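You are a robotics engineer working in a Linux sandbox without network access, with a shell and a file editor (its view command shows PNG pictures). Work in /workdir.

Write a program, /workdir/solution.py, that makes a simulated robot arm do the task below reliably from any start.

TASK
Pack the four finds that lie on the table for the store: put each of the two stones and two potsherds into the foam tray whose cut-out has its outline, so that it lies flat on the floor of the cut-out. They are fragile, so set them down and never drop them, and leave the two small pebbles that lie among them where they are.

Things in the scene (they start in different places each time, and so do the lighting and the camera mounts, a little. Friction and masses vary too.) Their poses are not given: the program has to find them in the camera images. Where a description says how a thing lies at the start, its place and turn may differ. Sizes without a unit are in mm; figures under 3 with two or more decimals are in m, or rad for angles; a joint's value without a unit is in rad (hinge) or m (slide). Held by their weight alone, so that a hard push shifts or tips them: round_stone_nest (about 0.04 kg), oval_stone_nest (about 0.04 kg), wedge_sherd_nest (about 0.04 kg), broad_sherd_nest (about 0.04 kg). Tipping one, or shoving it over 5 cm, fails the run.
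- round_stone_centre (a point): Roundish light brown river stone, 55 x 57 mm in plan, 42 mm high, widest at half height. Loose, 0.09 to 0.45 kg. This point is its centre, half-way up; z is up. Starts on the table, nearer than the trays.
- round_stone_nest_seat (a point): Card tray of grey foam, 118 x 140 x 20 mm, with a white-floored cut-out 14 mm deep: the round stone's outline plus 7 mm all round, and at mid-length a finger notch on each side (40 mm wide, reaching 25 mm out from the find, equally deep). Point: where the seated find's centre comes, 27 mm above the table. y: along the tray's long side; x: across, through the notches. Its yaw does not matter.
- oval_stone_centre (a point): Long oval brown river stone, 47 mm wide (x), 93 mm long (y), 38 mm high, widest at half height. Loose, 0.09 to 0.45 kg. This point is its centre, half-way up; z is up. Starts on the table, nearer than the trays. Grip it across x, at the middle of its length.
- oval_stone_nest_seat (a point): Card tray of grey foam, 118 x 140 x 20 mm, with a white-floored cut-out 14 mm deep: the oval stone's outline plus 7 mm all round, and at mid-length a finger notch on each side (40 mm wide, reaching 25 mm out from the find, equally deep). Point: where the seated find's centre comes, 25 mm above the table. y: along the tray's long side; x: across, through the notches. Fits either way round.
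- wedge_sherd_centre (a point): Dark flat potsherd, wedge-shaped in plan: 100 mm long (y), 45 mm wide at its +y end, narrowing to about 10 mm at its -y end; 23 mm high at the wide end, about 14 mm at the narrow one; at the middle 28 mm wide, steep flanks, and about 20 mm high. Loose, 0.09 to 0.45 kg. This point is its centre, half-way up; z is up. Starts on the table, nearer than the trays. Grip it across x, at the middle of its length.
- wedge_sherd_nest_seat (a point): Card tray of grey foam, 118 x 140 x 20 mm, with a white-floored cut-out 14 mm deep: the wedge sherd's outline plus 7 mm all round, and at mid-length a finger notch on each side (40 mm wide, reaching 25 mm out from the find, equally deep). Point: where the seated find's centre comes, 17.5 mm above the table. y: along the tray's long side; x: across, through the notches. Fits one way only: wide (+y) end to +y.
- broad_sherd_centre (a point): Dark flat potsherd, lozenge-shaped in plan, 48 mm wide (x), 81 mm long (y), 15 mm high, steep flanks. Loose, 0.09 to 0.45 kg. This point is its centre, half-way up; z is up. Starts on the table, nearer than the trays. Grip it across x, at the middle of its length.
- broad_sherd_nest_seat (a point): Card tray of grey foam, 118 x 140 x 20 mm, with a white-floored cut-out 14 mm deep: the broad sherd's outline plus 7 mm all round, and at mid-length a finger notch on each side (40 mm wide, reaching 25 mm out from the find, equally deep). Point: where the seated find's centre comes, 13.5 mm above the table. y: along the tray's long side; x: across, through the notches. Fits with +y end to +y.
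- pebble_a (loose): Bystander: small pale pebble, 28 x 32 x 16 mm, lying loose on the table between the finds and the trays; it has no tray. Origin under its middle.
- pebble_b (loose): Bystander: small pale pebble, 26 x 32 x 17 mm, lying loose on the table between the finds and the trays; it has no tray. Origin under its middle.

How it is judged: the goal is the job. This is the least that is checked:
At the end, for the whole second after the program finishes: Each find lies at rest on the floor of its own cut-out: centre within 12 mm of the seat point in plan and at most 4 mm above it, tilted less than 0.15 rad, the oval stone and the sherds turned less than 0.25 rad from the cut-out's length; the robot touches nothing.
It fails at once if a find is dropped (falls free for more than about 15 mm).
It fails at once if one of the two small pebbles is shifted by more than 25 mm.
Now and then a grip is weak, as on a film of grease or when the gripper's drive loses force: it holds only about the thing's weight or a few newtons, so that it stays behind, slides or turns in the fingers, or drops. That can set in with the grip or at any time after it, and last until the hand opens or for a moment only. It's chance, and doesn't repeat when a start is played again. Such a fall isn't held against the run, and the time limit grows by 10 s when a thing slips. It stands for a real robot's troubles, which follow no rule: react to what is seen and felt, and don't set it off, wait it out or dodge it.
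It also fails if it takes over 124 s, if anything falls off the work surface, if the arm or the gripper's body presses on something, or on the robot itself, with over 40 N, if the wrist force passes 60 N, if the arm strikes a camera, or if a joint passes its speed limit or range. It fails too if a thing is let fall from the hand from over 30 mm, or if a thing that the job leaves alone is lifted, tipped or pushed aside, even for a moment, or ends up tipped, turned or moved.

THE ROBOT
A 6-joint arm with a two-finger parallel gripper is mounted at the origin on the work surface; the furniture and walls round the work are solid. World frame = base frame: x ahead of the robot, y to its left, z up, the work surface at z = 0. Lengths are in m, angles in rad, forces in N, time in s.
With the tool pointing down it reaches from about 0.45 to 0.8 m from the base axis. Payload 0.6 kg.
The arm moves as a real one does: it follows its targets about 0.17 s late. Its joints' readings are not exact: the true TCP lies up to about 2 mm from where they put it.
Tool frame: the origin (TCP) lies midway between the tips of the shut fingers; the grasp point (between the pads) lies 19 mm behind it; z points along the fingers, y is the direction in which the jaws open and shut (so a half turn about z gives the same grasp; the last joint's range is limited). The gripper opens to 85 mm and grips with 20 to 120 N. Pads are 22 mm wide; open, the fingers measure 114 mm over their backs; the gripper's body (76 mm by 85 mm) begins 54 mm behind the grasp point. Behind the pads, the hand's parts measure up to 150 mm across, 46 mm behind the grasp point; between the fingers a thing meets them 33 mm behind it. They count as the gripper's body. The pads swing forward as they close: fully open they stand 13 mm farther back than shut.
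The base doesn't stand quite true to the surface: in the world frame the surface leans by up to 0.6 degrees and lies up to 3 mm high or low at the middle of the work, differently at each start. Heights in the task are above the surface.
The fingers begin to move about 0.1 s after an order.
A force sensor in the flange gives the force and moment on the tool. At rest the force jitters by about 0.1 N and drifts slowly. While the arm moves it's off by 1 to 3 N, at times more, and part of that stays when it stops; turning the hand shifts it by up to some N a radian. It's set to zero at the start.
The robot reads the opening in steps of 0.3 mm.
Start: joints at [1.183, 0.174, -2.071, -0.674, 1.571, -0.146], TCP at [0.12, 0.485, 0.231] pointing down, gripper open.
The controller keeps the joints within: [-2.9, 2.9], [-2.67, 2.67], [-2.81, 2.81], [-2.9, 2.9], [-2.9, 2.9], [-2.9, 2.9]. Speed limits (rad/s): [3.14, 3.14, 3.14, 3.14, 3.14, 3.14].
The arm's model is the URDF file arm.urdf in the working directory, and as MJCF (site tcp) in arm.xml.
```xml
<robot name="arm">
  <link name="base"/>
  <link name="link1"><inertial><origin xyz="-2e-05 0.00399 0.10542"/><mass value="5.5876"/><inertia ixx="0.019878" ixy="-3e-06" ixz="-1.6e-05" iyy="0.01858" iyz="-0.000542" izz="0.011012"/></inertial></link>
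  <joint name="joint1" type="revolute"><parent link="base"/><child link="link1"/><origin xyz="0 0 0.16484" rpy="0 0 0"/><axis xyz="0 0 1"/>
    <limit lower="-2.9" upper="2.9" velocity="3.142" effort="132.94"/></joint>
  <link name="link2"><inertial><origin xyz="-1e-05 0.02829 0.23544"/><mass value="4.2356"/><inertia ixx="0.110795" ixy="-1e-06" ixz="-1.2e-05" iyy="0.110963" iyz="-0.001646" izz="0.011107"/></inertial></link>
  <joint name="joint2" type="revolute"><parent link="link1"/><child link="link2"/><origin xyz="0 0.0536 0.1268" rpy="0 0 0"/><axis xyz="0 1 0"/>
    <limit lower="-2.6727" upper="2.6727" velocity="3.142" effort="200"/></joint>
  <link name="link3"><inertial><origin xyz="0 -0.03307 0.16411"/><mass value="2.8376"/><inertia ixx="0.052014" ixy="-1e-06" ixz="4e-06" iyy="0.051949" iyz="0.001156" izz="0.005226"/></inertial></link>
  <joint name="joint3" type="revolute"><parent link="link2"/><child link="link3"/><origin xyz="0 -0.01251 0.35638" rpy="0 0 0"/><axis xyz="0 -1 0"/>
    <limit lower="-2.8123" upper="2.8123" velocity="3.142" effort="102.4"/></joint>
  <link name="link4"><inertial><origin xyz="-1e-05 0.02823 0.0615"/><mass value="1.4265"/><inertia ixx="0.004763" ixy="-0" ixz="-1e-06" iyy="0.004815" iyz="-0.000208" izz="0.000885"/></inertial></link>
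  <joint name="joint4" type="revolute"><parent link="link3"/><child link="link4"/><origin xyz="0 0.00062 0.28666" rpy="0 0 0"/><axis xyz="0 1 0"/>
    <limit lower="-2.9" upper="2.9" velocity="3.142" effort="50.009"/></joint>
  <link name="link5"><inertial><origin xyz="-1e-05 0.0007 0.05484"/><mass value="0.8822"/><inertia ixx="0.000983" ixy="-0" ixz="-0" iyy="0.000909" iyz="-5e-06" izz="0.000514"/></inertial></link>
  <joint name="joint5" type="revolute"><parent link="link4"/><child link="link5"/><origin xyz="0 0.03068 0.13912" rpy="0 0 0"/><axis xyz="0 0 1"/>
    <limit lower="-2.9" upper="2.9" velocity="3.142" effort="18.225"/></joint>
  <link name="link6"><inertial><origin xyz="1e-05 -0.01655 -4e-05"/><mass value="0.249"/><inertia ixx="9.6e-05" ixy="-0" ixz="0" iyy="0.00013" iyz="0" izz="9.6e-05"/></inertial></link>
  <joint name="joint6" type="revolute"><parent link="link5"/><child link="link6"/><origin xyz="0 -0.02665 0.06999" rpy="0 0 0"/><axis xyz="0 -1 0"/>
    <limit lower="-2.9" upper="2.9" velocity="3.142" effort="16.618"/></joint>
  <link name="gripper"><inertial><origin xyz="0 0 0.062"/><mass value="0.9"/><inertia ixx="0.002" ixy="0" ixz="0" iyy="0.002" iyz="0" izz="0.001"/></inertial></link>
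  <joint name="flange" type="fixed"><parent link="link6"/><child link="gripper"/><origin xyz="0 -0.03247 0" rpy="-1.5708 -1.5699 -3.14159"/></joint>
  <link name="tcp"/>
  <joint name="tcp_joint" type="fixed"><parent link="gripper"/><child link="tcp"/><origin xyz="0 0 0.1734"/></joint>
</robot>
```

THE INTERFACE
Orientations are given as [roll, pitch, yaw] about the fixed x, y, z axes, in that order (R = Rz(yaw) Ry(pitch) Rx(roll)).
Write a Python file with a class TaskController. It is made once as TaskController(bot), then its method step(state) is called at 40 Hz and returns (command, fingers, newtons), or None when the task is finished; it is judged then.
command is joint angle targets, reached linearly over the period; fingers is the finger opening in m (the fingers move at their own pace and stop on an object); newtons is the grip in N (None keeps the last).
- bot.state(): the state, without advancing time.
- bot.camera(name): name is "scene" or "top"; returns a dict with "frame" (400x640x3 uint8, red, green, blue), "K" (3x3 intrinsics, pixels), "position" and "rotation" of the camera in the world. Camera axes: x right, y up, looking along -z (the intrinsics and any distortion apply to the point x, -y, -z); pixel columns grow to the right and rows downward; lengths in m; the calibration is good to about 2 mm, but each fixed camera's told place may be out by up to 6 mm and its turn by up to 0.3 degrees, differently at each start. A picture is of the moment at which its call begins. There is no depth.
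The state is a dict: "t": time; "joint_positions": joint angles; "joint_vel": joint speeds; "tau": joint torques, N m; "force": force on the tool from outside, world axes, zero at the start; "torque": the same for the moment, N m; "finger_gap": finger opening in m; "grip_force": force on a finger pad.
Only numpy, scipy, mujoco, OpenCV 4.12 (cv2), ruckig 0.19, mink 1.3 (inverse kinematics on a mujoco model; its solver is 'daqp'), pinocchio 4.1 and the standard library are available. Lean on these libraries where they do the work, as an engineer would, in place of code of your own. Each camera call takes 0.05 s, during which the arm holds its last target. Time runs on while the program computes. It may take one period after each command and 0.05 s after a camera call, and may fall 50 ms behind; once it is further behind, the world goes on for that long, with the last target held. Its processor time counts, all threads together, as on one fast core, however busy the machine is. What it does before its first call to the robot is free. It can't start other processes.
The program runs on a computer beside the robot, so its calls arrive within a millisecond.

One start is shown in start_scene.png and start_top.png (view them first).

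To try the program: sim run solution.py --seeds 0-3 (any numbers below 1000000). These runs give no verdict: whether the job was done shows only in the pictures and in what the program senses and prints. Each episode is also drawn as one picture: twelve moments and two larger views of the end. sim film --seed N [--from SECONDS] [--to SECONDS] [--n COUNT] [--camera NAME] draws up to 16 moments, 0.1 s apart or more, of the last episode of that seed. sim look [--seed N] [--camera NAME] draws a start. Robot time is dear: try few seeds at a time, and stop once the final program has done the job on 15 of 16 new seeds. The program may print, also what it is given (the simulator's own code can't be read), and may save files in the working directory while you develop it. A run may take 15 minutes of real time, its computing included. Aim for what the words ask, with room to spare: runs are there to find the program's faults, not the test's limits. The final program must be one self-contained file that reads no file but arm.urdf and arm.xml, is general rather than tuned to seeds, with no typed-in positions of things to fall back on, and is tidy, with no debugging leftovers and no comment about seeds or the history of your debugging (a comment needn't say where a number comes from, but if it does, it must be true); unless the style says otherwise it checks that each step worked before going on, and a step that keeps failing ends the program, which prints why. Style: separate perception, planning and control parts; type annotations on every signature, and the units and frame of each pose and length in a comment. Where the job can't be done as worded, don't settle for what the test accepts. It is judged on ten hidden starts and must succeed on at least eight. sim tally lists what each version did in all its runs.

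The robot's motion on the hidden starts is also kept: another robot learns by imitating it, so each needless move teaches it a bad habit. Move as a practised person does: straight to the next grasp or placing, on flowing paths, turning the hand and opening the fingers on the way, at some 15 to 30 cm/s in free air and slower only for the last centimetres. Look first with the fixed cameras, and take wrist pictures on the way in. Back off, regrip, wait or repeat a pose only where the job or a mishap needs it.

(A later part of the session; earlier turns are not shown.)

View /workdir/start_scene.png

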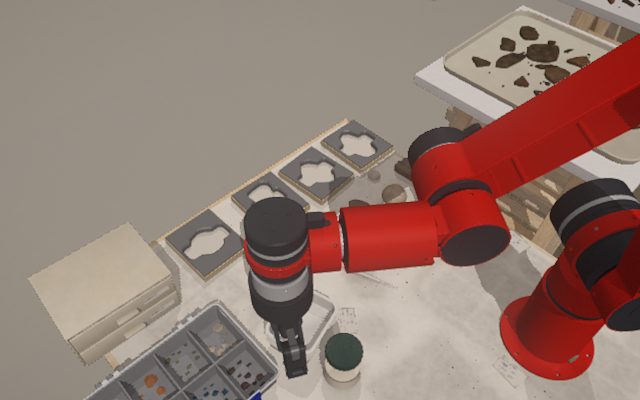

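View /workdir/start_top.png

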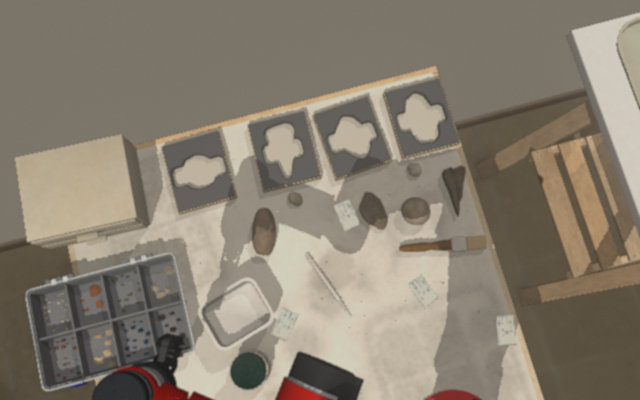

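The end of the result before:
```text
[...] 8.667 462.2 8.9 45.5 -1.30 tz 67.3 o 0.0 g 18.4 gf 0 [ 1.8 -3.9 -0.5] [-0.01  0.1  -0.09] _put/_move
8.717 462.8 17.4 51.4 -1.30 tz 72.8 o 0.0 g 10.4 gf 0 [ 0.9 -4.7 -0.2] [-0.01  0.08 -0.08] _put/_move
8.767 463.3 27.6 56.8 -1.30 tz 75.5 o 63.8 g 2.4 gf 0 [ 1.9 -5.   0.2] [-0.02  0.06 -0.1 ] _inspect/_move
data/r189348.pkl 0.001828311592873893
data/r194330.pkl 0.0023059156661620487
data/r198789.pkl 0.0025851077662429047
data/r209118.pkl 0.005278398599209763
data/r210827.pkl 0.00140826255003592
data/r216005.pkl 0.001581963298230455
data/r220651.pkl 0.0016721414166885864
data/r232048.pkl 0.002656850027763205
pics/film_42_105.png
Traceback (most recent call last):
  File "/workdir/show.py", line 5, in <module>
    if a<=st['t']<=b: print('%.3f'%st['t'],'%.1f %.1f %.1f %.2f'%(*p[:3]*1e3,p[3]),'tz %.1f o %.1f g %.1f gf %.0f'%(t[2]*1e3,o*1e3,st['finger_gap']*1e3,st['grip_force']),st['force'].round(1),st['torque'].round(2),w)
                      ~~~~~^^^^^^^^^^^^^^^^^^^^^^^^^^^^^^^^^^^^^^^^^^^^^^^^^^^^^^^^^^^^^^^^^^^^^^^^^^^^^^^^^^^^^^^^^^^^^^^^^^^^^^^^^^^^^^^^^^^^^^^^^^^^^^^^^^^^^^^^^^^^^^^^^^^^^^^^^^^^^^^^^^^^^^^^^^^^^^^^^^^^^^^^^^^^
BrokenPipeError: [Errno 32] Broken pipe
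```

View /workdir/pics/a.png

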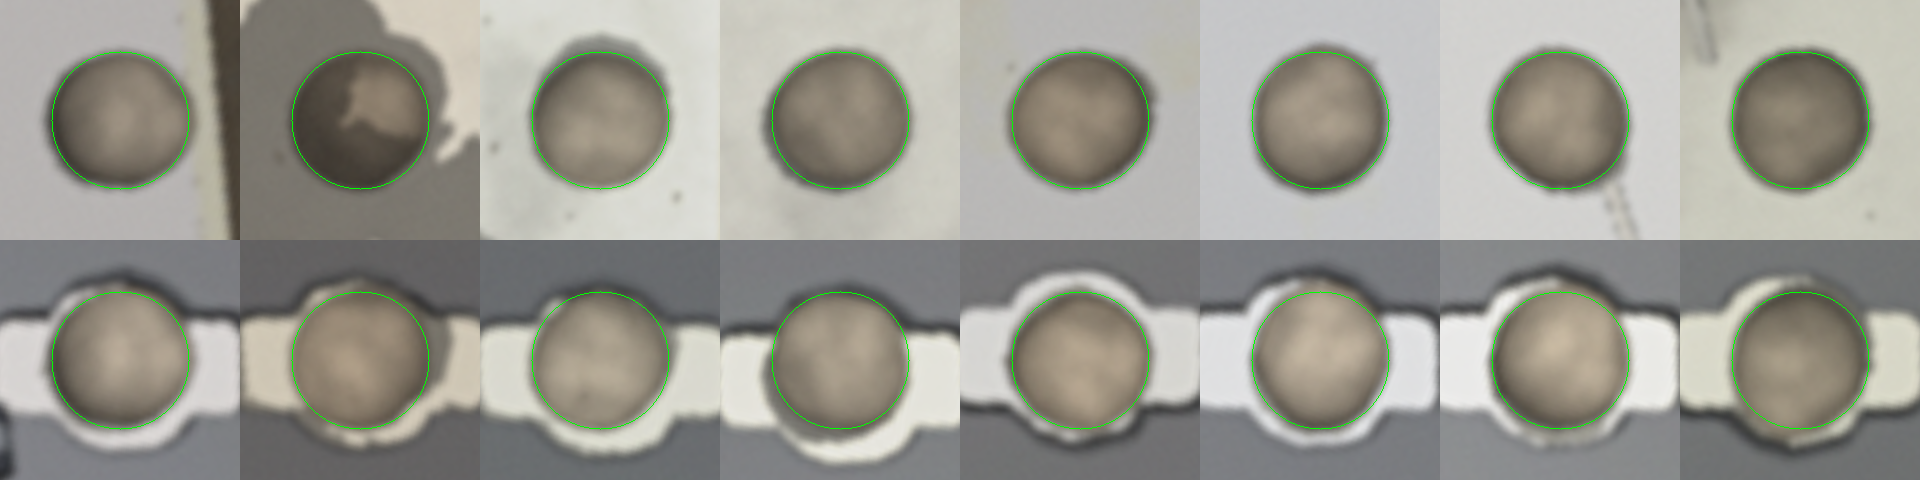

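```bash
cd /workdir; python - <<'E'
from ed import *
between("    @property\n    def radius","    def span","")
rep("# Outlines and cut-outs are traced","# The polygons are traced")
between("MAX_MISFIT = ","\n\nclass View","""# m; with a greater misfit a find may be leaning on its cut-out's rim
MAX_SHERD_MISFIT = 0.0055
MAX_STONE_MISFIT = 0.007               # more, since a stone curves in below its outline
MAX_UNFELT_MISFIT = 0.003              # less, for a find that was not felt to reach the floor
""")
rep("""        allowed = MAX_MISFIT if self.felt or self.confirmed else MAX_MISFIT_UNFELT
""","""        allowed = MAX_SHERD_MISFIT if self.kind.flat else MAX_STONE_MISFIT
        if not (self.felt or self.confirmed):
            allowed = MAX_UNFELT_MISFIT
""")
between("PAD_WIDTH = ","\n\ndef pad_setback","""PAD_WIDTH = 0.022                 # m
FINGER_THICKNESS = 0.0145         # m
FULL_OPENING = 0.085              # m
HAND_RADIUS = 0.055               # m in plan, round the fingers and a find between them
HEADROOM = 0.010                  # m kept above whatever is passed over
CLUTTER_HEIGHT = 0.12             # m, allowance for the unsurveyed things round the work
ARM_OFFSET = 0.0724               # m, by which the plane of the wrist passes the base axis
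WRIST_RANGE = 2.8                 # rad, used of the last joint's range
TRAVEL_LIMITS = (0.28, 0.9, 6.0)  # m/s, m/s^2, m/s^3
LIFT_LIMITS = (0.20, 0.9, 6.0)    # likewise
LOWER_LIMITS = (0.18, 0.6, 5.0)   # likewise
TURN_LEVER = 0.2                  # m of travel that take as long as 1 rad of turning
""")
between('    """Roughly the last joint',"\n\ndef finger_room",'''    """The last joint's angle (rad) for a plan position (m, world frame) and jaw direction (rad)."""
    first_joint = np.arctan2(spot[1], spot[0]) - np.arcsin(ARM_OFFSET / np.hypot(spot[0], spot[1]))
    return float(first_joint - jaws - np.pi / 2)
''')
rep("< WRIST_RANGE + 0.2:","< WRIST_RANGE:")
rep("obstacles: list[Obstacle]) -> Grip:","obstacles: list[Obstacle]) -> Grip | None:")
rep("    find and seat are plan poses in the world frame.\n","    find and seat are plan poses in the world frame. None if the wrist cannot turn far enough.\n")
rep("""        job = plan_order(""","""            if grips[job] is None:
                raise Failure(f"the wrist cannot turn the {job.kind.name} far enough round for its tray")
        job = plan_order(""")
rep("""            arm.held = None
            if arm.opening""","""            arm.held = None
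            if arm.target[2] < arm.pose[2]:
                yield from arm.stop(0.003)
            if arm.opening""")
rep("""            yield from arm.stop(0.003)
            raise Mishap("a finger met""","""            raise Mishap("a finger met""")
rep("""            if all(job.find for job in jobs):
                return""","""            more_to_pack = not all(job.laid for job in jobs)
            if all(job.find and (job.confirmed or more_to_pack) for job in jobs):
                return""")
rep('''"""Move out of the camera's way to some plan positions (m), and look.''','''"""Clear the camera's sight of the table round some plan positions (m, seen frame), and look.''')
rep("""        yield from arm.tick(np.insert(np.delete(goal, 2), 2, arm.pose[2] + 0.003))""","""        yield from arm.tick(np.r_[goal[:2], arm.pose[2] + 0.003, goal[3]])""")
rep("""            yield from arm.settle(0.002)""","""            yield from arm.settle(0.002)  # back off from the bump, then feel the way down""")
rep('''    def wait(self''','''    def wait(self''') if 0 else None
save()
E
python - <<'E'
import ast,re
src=open('/workdir/solution.py').read();t=ast.parse(src)
for n in ast.walk(t):
    if isinstance(n,ast.FunctionDef):
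        if n.returns is None or any(a.annotation is None and a.arg!='self' for a in n.args.args): print('unannotated',n.name)
for w in set(re.findall(r'\b[A-Za-z_]\w+',' '.join(n.name if isinstance(n,(ast.FunctionDef,ast.ClassDef)) else n.id if isinstance(n,ast.Name) else '' for n in ast.walk(t)))):
    if len(re.findall(r'\b'+w+r'\b',src))==1 and (w.isupper() or 'def '+w in src): print('once',w)
print(max(map(len,src.splitlines())))
E
sim run solution.py --seeds 1000-1007 | grep -v drawn
```

```text
119
seed 1000: ran (23.86 s, 0.28 s of it while the program computed)
  peaks (forces smoothed over 0.04 s; joint_speed as a share of its limit): {'wrist_N': 13.06, 'joint_speed': 0.32}
  printed:
    All four finds lie in their cut-outs.
seed 1001: ran (24.73 s, 0.26 s of it while the program computed)
  peaks (forces smoothed over 0.04 s; joint_speed as a share of its limit): {'wrist_N': 11.1, 'joint_speed': 0.4}
  printed:
    All four finds lie in their cut-outs.
seed 1002: ran (24.92 s, 0.27 s of it while the program computed)
  peaks (forces smoothed over 0.04 s; joint_speed as a share of its limit): {'wrist_N': 13.16, 'joint_speed': 0.32}
  printed:
    All four finds lie in their cut-outs.
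seed 1003: ran (29.52 s, 0.42 s of it while the program computed)
  peaks (forces smoothed over 0.04 s; joint_speed as a share of its limit): {'wrist_N': 12.71, 'joint_speed': 0.32}
  printed:
    oval stone: it slipped out of the fingers; looking again.
    round stone: it touched down +7 mm from the floor's depth; looking.
    All four finds lie in their cut-outs.
seed 1004: ran (24.77 s, 0.27 s of it while the program computed)
  peaks (forces smoothed over 0.04 s; joint_speed as a share of its limit): {'wrist_N': 11.43, 'joint_speed': 0.32}
  printed:
    All four finds lie in their cut-outs.
seed 1005: ran (23.87 s, 0.28 s of it while the program computed)
  peaks (forces smoothed over 0.04 s; joint_speed as a share of its limit): {'wrist_N': 12.57, 'joint_speed': 0.35}
  printed:
    All four finds lie in their cut-outs.
seed 1006: ran (23.37 s, 0.32 s of it while the program computed)
  peaks (forces smoothed over 0.04 s; joint_speed as a share of its limit): {'wrist_N': 10.28, 'joint_speed': 0.33}
  printed:
    All four finds lie in their cut-outs.
seed 1007: ran (23.94 s, 0.34 s of it while the program computed)
  peaks (forces smoothed over 0.04 s; joint_speed as a share of its limit): {'wrist_N': 11.13, 'joint_speed': 0.35}
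  printed:
    All four finds lie in their cut-outs.
8 run
```

```bash
cd /workdir; sim run solution.py --seeds 1008-1015 | grep -v drawn; python - <<'E'
import cv2,glob,numpy as np
for k in(0,1):
    ims=[]
    for s in range(1000+8*k,1008+8*k):
        im=cv2.imread(sorted(glob.glob(f'pics/film_*_{s}.png'))[-1]);a=cv2.resize(im[750:990,110:490],None,fx=1.7,fy=1.7,interpolation=cv2.INTER_CUBIC)
        cv2.putText(a,str(s),(5,25),0,.8,(0,255,255),2);ims.append(a)
    ims.append(ims[0]*0);cv2.imwrite(f'pics/end{k}.png',np.vstack([np.hstack(ims[i:i+3]) for i in(0,3,6)]))
E
ls pics/film*1003*
```

View /workdir/pics/end0.png

View /workdir/pics/end1.png

```text
seed 1008: ran (24.57 s, 0.29 s of it while the program computed)
  peaks (forces smoothed over 0.04 s; joint_speed as a share of its limit): {'wrist_N': 14.29, 'joint_speed': 0.41}
  printed:
    All four finds lie in their cut-outs.
seed 1009: ran (24.11 s, 0.28 s of it while the program computed)
  peaks (forces smoothed over 0.04 s; joint_speed as a share of its limit): {'wrist_N': 12.74, 'joint_speed': 0.35}
  printed:
    All four finds lie in their cut-outs.
seed 1010: ran (23.22 s, 0.28 s of it while the program computed)
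  peaks (forces smoothed over 0.04 s; joint_speed as a share of its limit): {'wrist_N': 11.74, 'joint_speed': 0.33}
  printed:
    All four finds lie in their cut-outs.
seed 1011: ran (24.35 s, 0.3 s of it while the program computed)
  peaks (forces smoothed over 0.04 s; joint_speed as a share of its limit): {'wrist_N': 13.34, 'joint_speed': 0.46}
  printed:
    All four finds lie in their cut-outs.
seed 1012: ran (23.4 s, 0.28 s of it while the program computed)
  peaks (forces smoothed over 0.04 s; joint_speed as a share of its limit): {'wrist_N': 12.04, 'joint_speed': 0.35}
  printed:
    All four finds lie in their cut-outs.
seed 1013: ran (23.53 s, 0.31 s of it while the program computed)
  peaks (forces smoothed over 0.04 s; joint_speed as a share of its limit): {'wrist_N': 11.99, 'joint_speed': 0.33}
  printed:
    All four finds lie in their cut-outs.
seed 1014: ran (24.42 s, 0.27 s of it while the program computed)
  peaks (forces smoothed over 0.04 s; joint_speed as a share of its limit): {'wrist_N': 13.31, 'joint_speed': 0.32}
  printed:
    All four finds lie in their cut-outs.
seed 1015: ran (30.1 s, 0.33 s of it while the program computed)
  peaks (forces smoothed over 0.04 s; joint_speed as a share of its limit): {'wrist_N': 12.28, 'joint_speed': 0.45}
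  printed:
    oval stone: it touched down +10 mm from the floor's depth; looking.
    All four finds lie in their cut-outs.
8 run
pics/film_50_1003.png
```

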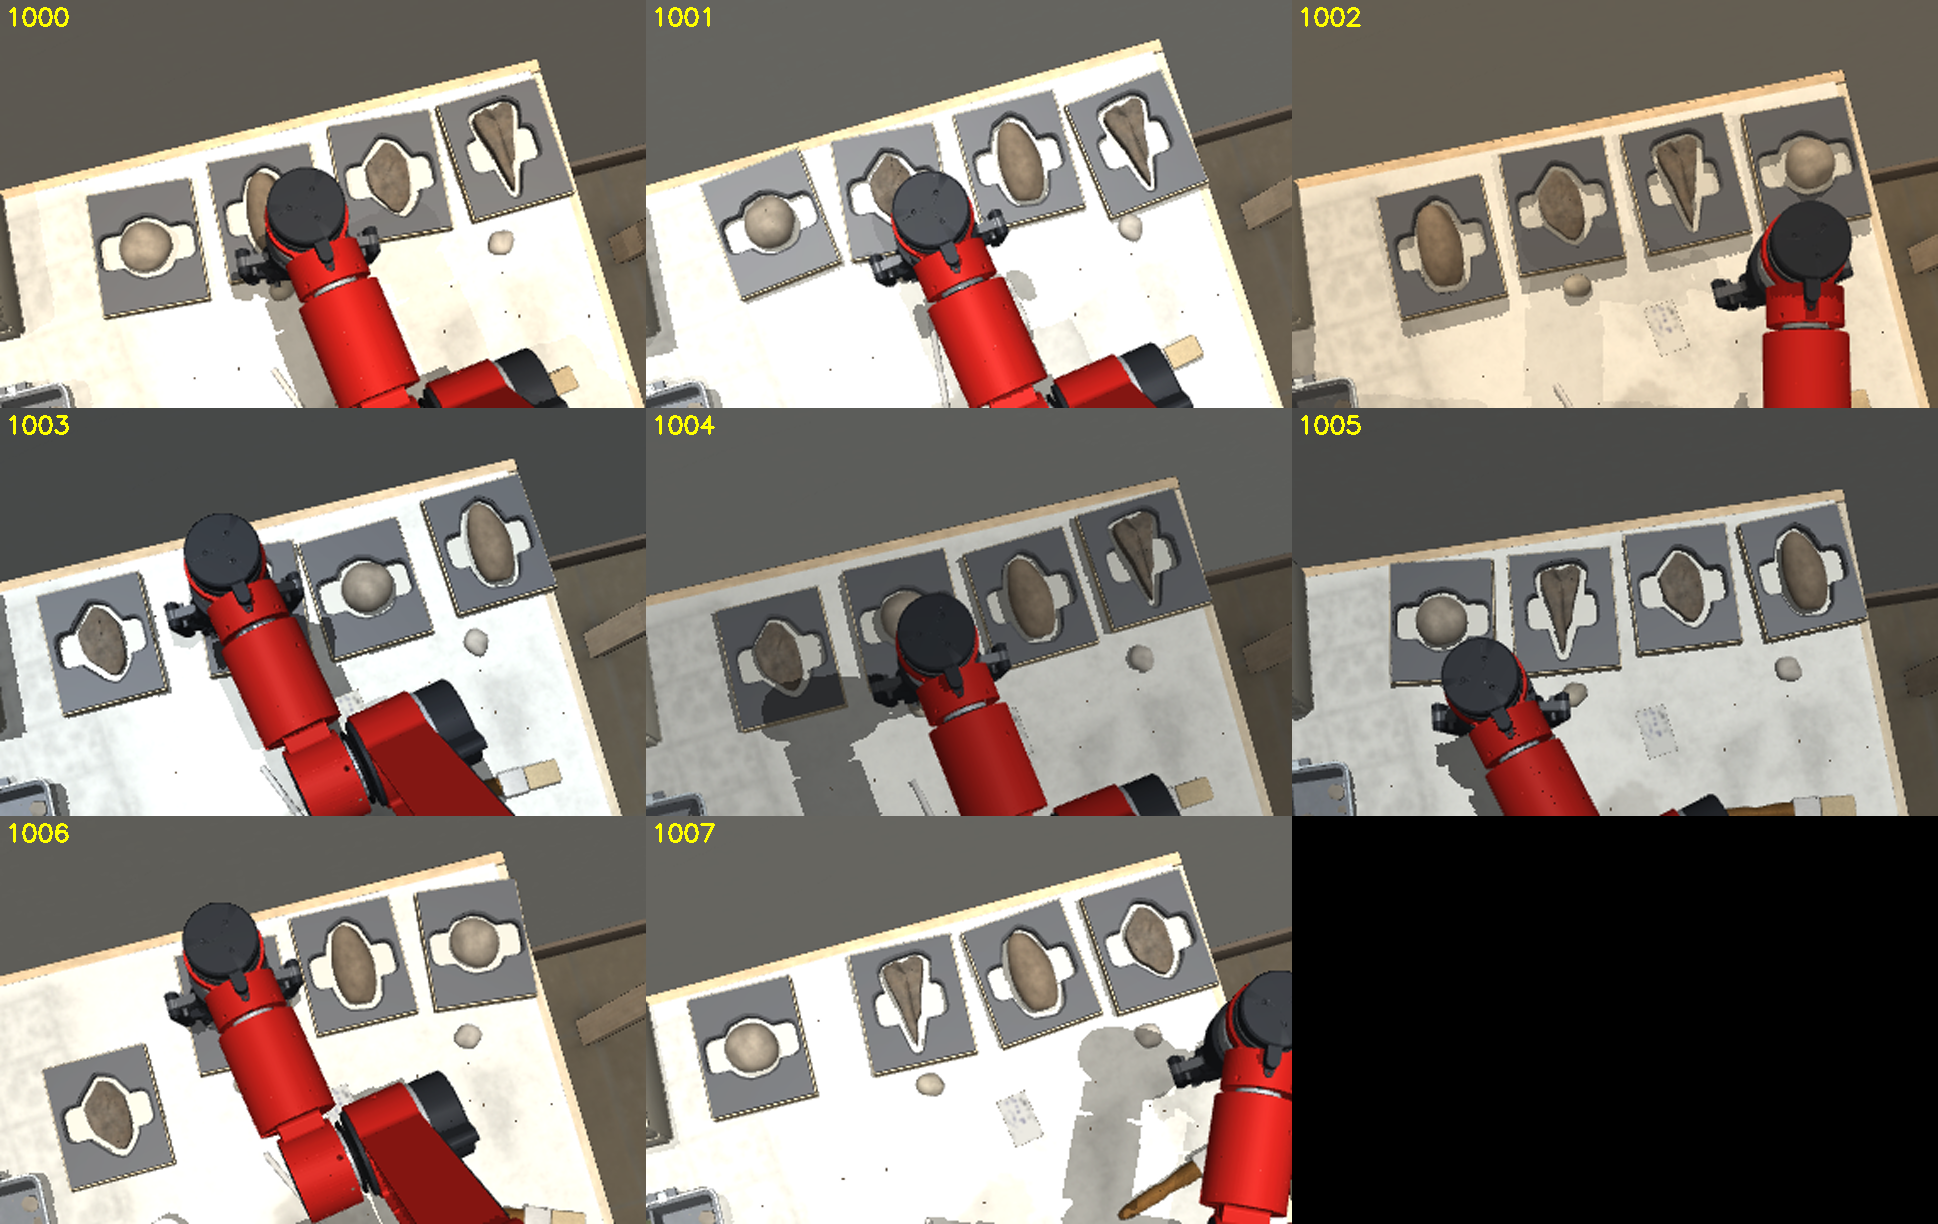

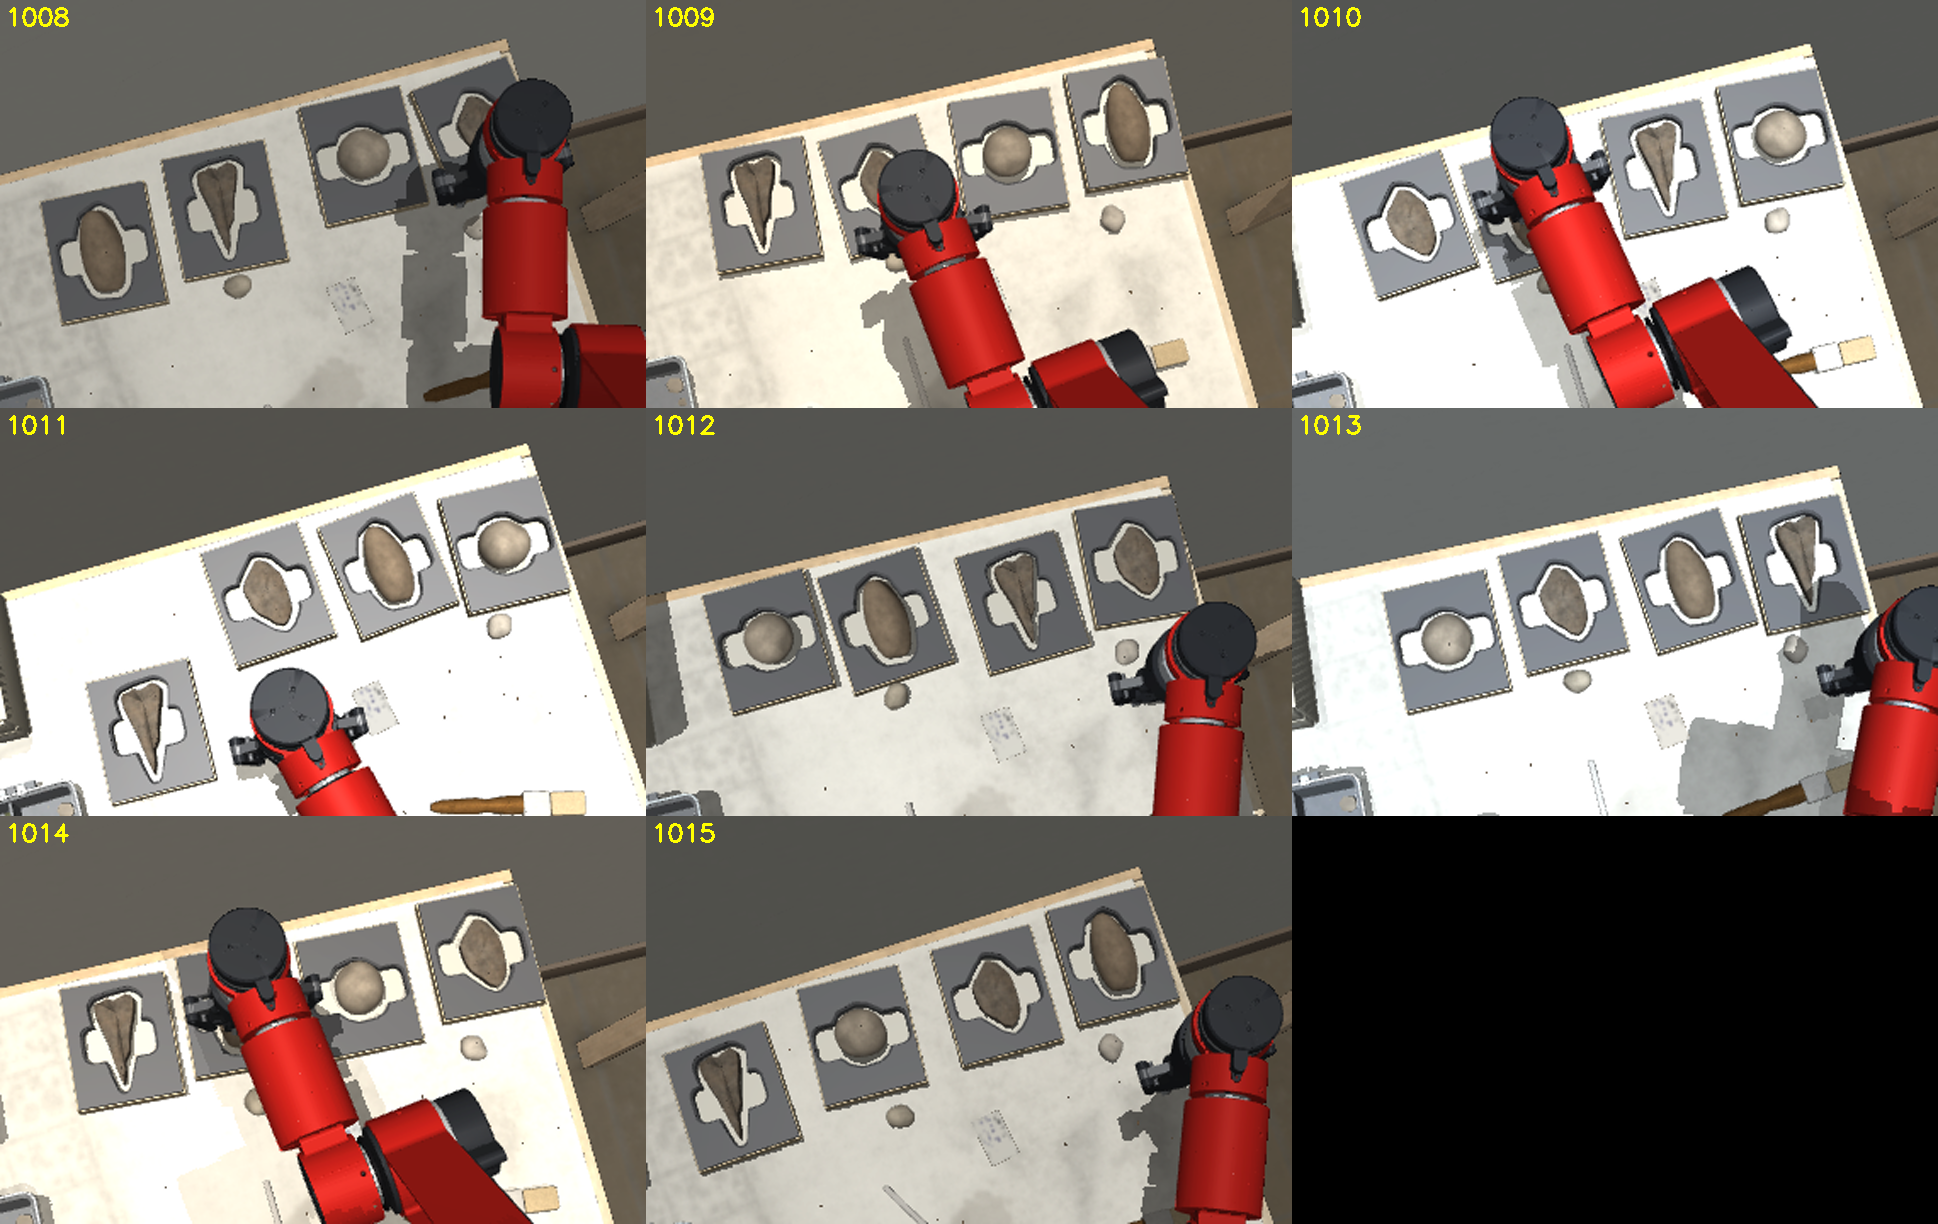

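```bash
cd /workdir; cp $(ls pics/film_*_1015.png) pics/first1015.png; sim film --seed 1003 --from 14 --to 29.5 --n 16 --camera top; sim run dev.py --seeds 1003,1015 | grep -v drawn; sim tally
```

View /workdir/pics/first1015.png

```text
picture: /workdir/pics/part_0_1003.png
seed 1003: ran (24.5 s, 0.28 s of it while the program computed)
  peaks (forces smoothed over 0.04 s; joint_speed as a share of its limit): {'wrist_N': 12.72, 'joint_speed': 0.32}
  printed:
    All four finds lie in their cut-outs.
    ID 201922 table -1.0 cam [1.6 3.8]
      round stone tries 1 off [0.7 2.5] yaw 0.053 misfit 2.6 score 0.81 0.81
      oval stone tries 1 off [-1.1 -2.6] yaw -0.018 misfit 3.0 score 0.94 0.71
      wedge sherd tries 1 off [ 0.2 -0.5] yaw -0.001 misfit 0.5 score 0.88 0.79
      broad sherd tries 1 off [0.4 0.9] yaw -0.008 misfit 1.1 score 0.91 0.81
seed 1015: ran (23.29 s, 0.27 s of it while the program computed)
  peaks (forces smoothed over 0.04 s; joint_speed as a share of its limit): {'wrist_N': 11.58, 'joint_speed': 0.35}
  printed:
    All four finds lie in their cut-outs.
    ID 202984 table -0.2 cam [-6.1  6.1]
      round stone tries 1 off [ 0.6 -3.6] yaw -0.250 misfit 3.6 score 0.69 0.81
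      oval stone tries 1 off [-1.1 -1.6] yaw -0.027 misfit 2.4 score 0.94 0.75
      wedge sherd tries 1 off [-0.5  0.5] yaw 0.011 misfit 1.0 score 0.92 0.80
      broad sherd tries 1 off [-0.5  1. ] yaw 0.000 misfit 1.1 score 0.94 0.84
2 run
version 1, cap.py: 4 runs, on seeds 0-3; peak wrist force 0 N, highest fall 0 mm, largest shift of a thing to be left alone 0 mm
version 2, cap.py: 16 runs, on seeds 0-15; peak wrist force 0 N, highest fall 0 mm, largest shift of a thing to be left alone 0 mm
version 3, ex1.py: 1 runs, on seeds 0; peak wrist force 1 N, highest fall 0 mm, largest shift of a thing to be left alone 0 mm
version 4, dev.py: 7 runs, on seeds 0-6; peak wrist force 13 N, highest fall 0 mm, largest shift of a thing to be left alone 0 mm
version 5, inj.py: 2 runs, on seeds 9,11; peak wrist force 12 N, highest fall 2 mm, largest shift of a thing to be left alone 0 mm
version 6, inj.py: 4 runs, on seeds 12-13; peak wrist force 13 N, highest fall 3 mm, largest shift of a thing to be left alone 0 mm
version 7, dev.py: 10 runs, on seeds 104-105,115,200-204,1003,1015; peak wrist force 14 N, highest fall 1 mm, largest shift of a thing to be left alone 0 mm
version 8, solution.py as it stands: 16 runs, on seeds 1000-1015; peak wrist force 14 N, highest fall 1 mm, largest shift of a thing to be left alone 2 mm
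```

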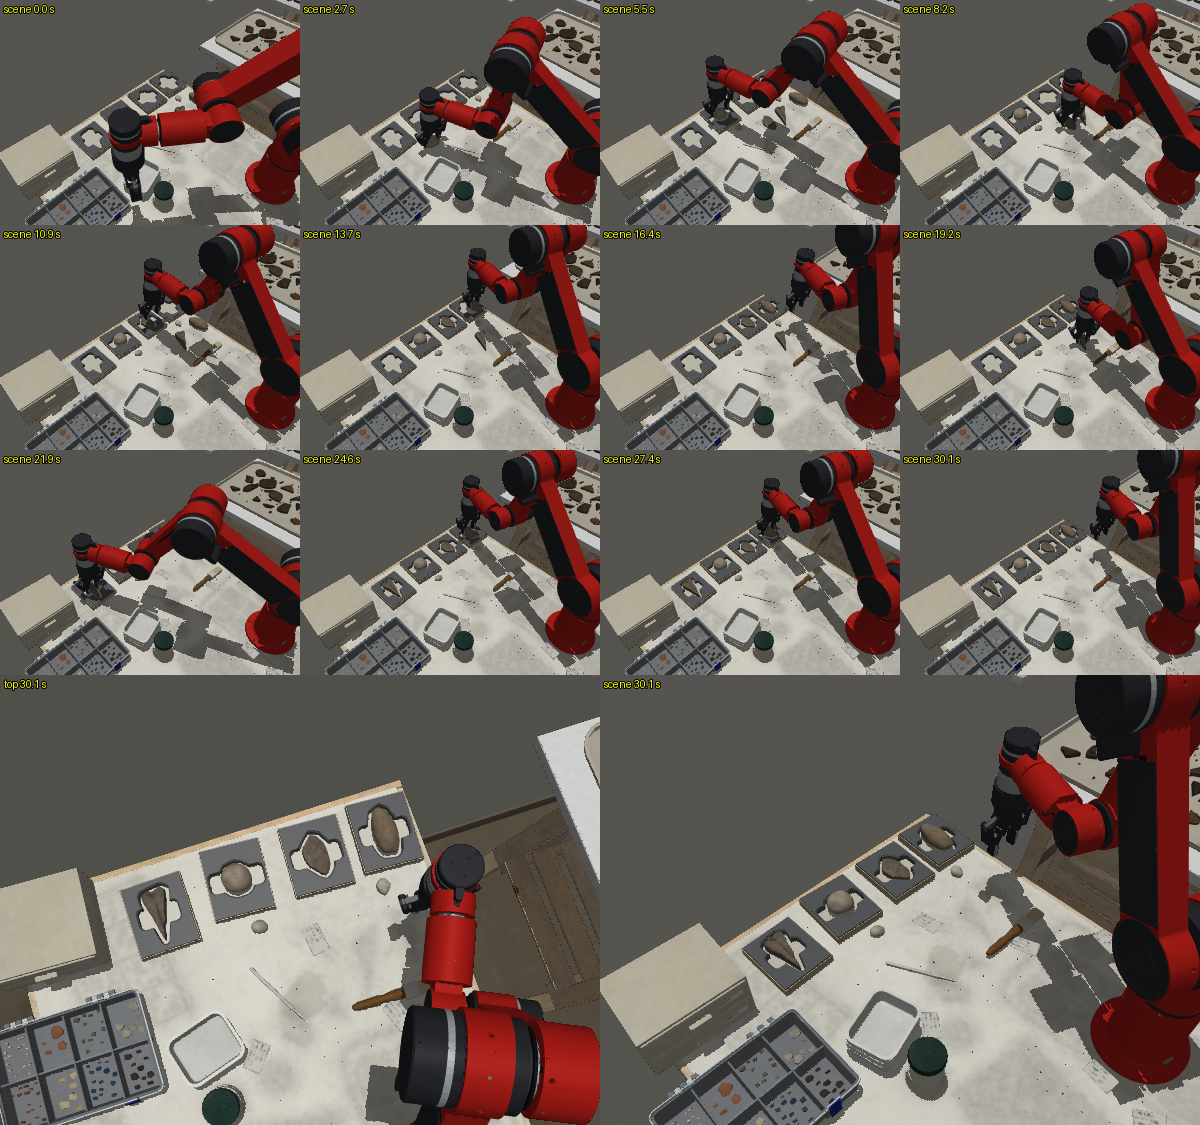

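```bash
cd /workdir; for s in 1000 1001 1002 1004 1005 1006 1007 1008 1009 1010 1011 1012 1013 1014; do sim film --seed $s --n 16 --camera top; done; python -c "
import cv2,glob;print(cv2.imread(glob.glob('pics/part*1000.png')[0]).shape)"
```

View /workdir/pics/part_0_1003.png

View /workdir/pics/film_50_1003.png

```text
picture: /workdir/pics/part_1_1000.png
picture: /workdir/pics/part_2_1001.png
picture: /workdir/pics/part_3_1002.png
picture: /workdir/pics/part_4_1004.png
picture: /workdir/pics/part_5_1005.png
picture: /workdir/pics/part_6_1006.png
picture: /workdir/pics/part_7_1007.png
picture: /workdir/pics/part_8_1008.png
picture: /workdir/pics/part_9_1009.png
picture: /workdir/pics/part_10_1010.png
picture: /workdir/pics/part_11_1011.png
picture: /workdir/pics/part_12_1012.png
picture: /workdir/pics/part_13_1013.png
picture: /workdir/pics/part_14_1014.png
(900, 1200, 3)
```

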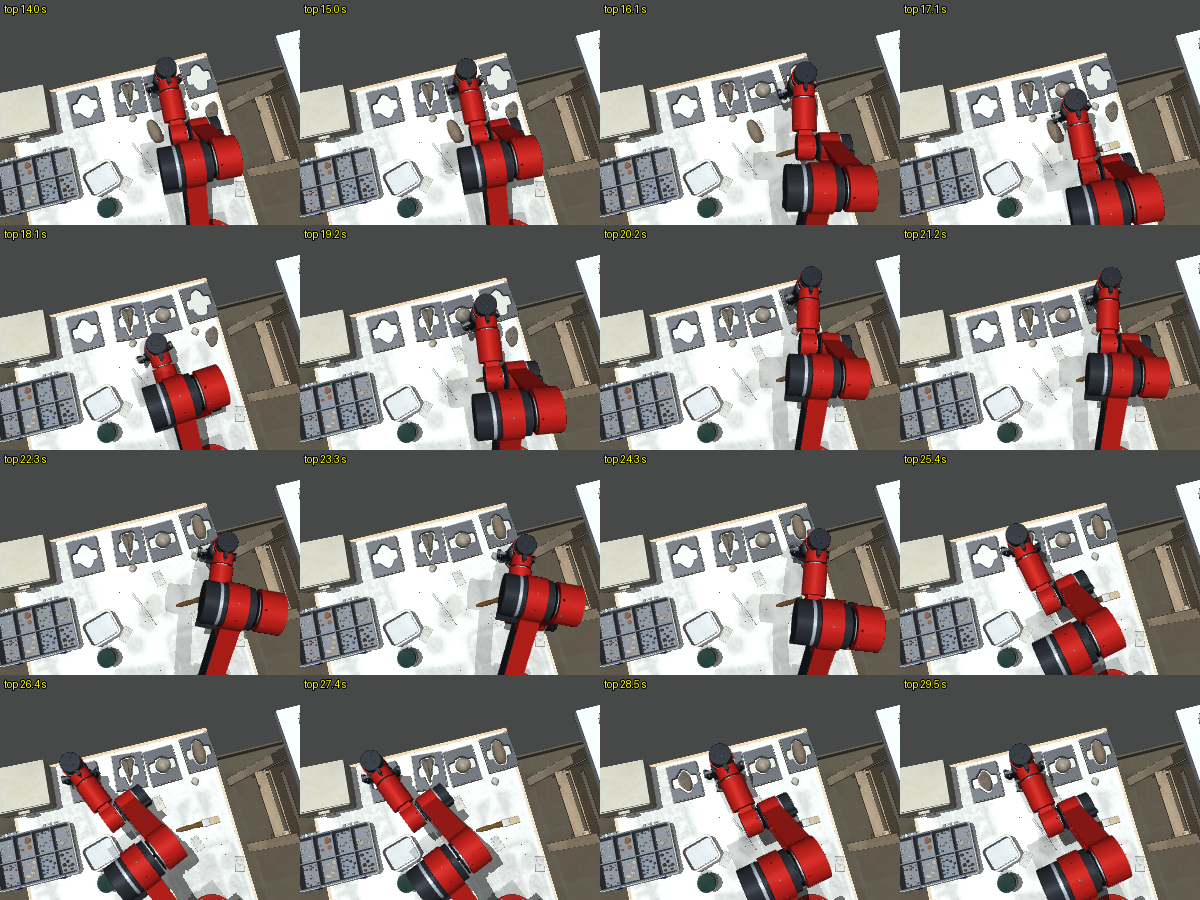

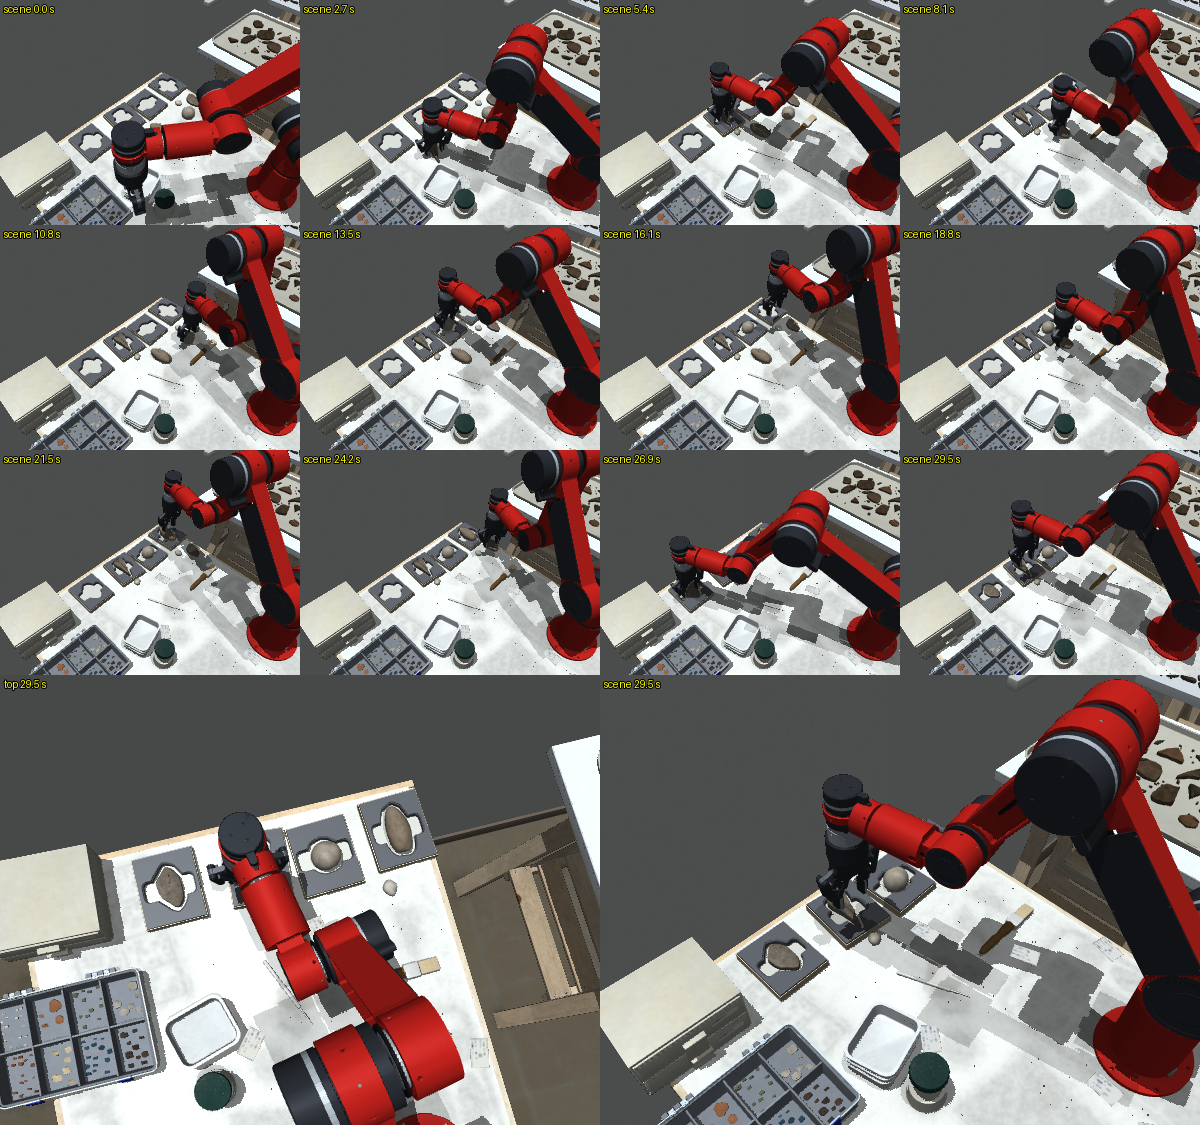

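```bash
cd /workdir; export OPENBLAS_NUM_THREADS=1; cat > peb.py <<'E'
import sys,glob,subprocess;sys.argv=['','solution']
from tp import *
L=[load(s) for s in range(16)];base=dict(L[0]['top']);base['position']=np.mean([d['top']['position'] for d in L],0);base['rotation']=np.mean([d['top']['rotation'] for d in L],0)
q=L[0]['state']['joint_positions'];rows=[]
for s in range(1000,1016):
    f=subprocess.run(f'sim look --seed {s} --camera top',shell=True,capture_output=True,text=True).stdout.split()[-1]
    c=dict(base,frame=cv2.imread(f)[...,::-1].copy());v=S.View(c,q,kin);sc=S.Scene();sc.survey(v)
    ob=[S.Obstacle(S.place(S.PEBBLE.outline,p.pose),.017) for p in sc.pebbles]
    room=[S.finger_room(g.pick,g.opening,ob) for g in[S.plan_grip(j.kind,j.find.pose,j.tray.pose,-1.3,ob) for j in sc.jobs]]
    gap=[min(-S.depth_inside(S.place(j.kind.outline,j.find.pose),o.outline).max() for j in sc.jobs) for o in ob]
    tg=[min(-S.depth_inside(S.place(S.box(*S.TRAY_SIZE),j.tray.pose),o.outline).max() for j in sc.jobs) for o in ob]
    out=[]
    if s not in(1003,1015):
        im=cv2.imread(glob.glob(f'pics/part_*_{s}.png')[0]);F=[im[r*225:r*225+225,k*300:k*300+300] for r in range(4) for k in range(4)]
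        for p in sc.pebbles:
            u=proj(c,np.r_[p.pose[:2],.008]);u=np.rint((u-[320,200])*FS+[150,112.5]).astype(int) if (FS:=.5) else 0
            cr=[x[u[1]-7:u[1]+8,u[0]-7:u[0]+8].astype(float) for x in F];out.append([round(float(np.sort(abs(x-cr[0]).mean(2)[4:11,4:11].ravel())[-3])) for x in cr[1:]]);rows.append(np.hstack(cr))
    print(s,'finger-pebble %.0f'%(min(room)*1e3),'find gap',np.round(np.array(gap)*1e3),'tray gap',np.round(np.array(tg)*1e3),[min(o[-5:]) for o in out])
cv2.imwrite('pics/a.png',cv2.resize(np.vstack(rows).astype('u1'),None,fx=4,fy=4,interpolation=cv2.INTER_NEAREST))
E
python peb.py
```

View /workdir/pics/a.png

```text
1000 finger-pebble 25 find gap [31. 41.] tray gap [16.  0.] [0, 48]
1001 finger-pebble 12 find gap [41. 30.] tray gap [-0. -1.] [0, 68]
1002 finger-pebble 34 find gap [32. 47.] tray gap [6. 7.] [17, 31]
1003 finger-pebble 6 find gap [28. 33.] tray gap [17.  1.] []
1004 finger-pebble 30 find gap [25. 45.] tray gap [10. 21.] [62, 0]
1005 finger-pebble 32 find gap [24. 34.] tray gap [18. 10.] [38, 0]
1006 finger-pebble 25 find gap [38.  4.] tray gap [18.  3.] [18, 0]
1007 finger-pebble 51 find gap [32. 67.] tray gap [17.  9.] [0, 0]
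1008 finger-pebble 24 find gap [31. 44.] tray gap [17.  3.] [0, 0]
1009 finger-pebble 27 find gap [48. 39.] tray gap [17. -4.] [46, 0]
1010 finger-pebble 25 find gap [50. 38.] tray gap [ 8. -3.] [66, 122]
1011 finger-pebble 33 find gap [30. 54.] tray gap [ 3. 39.] [63, 0]
1012 finger-pebble 30 find gap [39. 29.] tray gap [14. -2.] [0, 63]
1013 finger-pebble 25 find gap [37. 38.] tray gap [6. 5.] [0, 0]
1014 finger-pebble 37 find gap [46. 16.] tray gap [19. 20.] [0, 40]
1015 finger-pebble 23 find gap [34. 38.] tray gap [14. 12.] []
```

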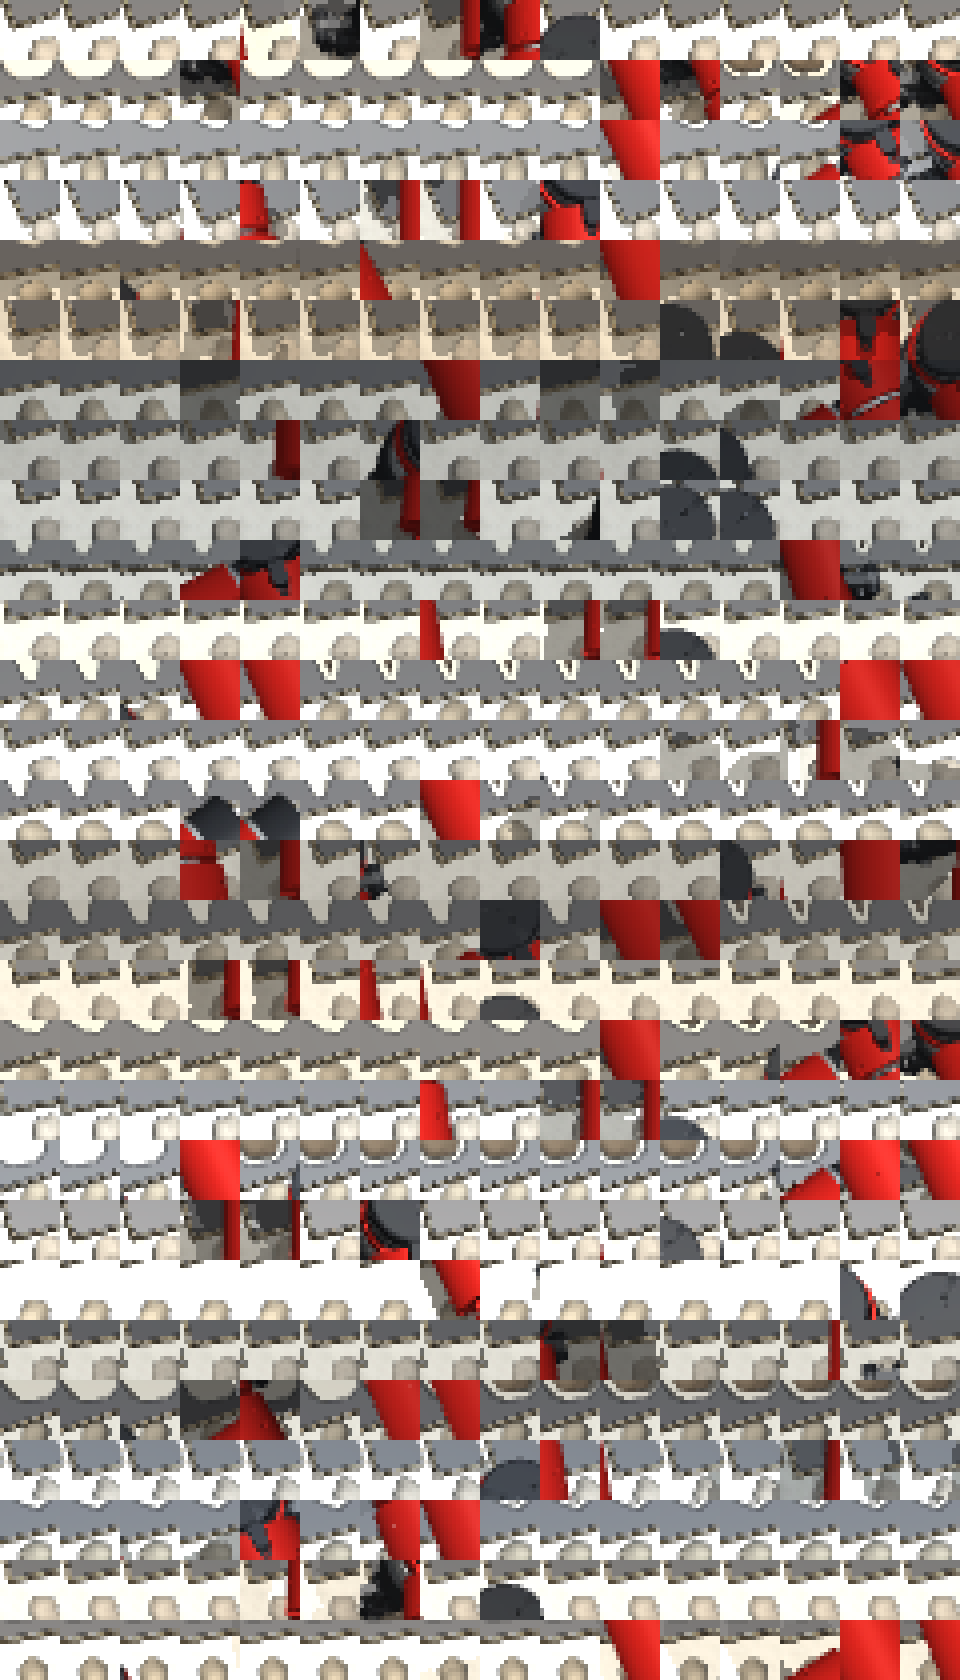

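```bash
cd /workdir; mkdir -p scratch; for f in *.py *.log faults.txt data; do [ $f != solution.py ] && mv $f scratch/; done; rm -rf __pycache__; ls; sim tally | tail -1
```

```text
arm.urdf
arm.xml
pics
scratch
solution.py
start_scene.png
start_top.png
version 8, solution.py as it stands: 16 runs, on seeds 1000-1015; peak wrist force 14 N, highest fall 1 mm, largest shift of a thing to be left alone 2 mm
```

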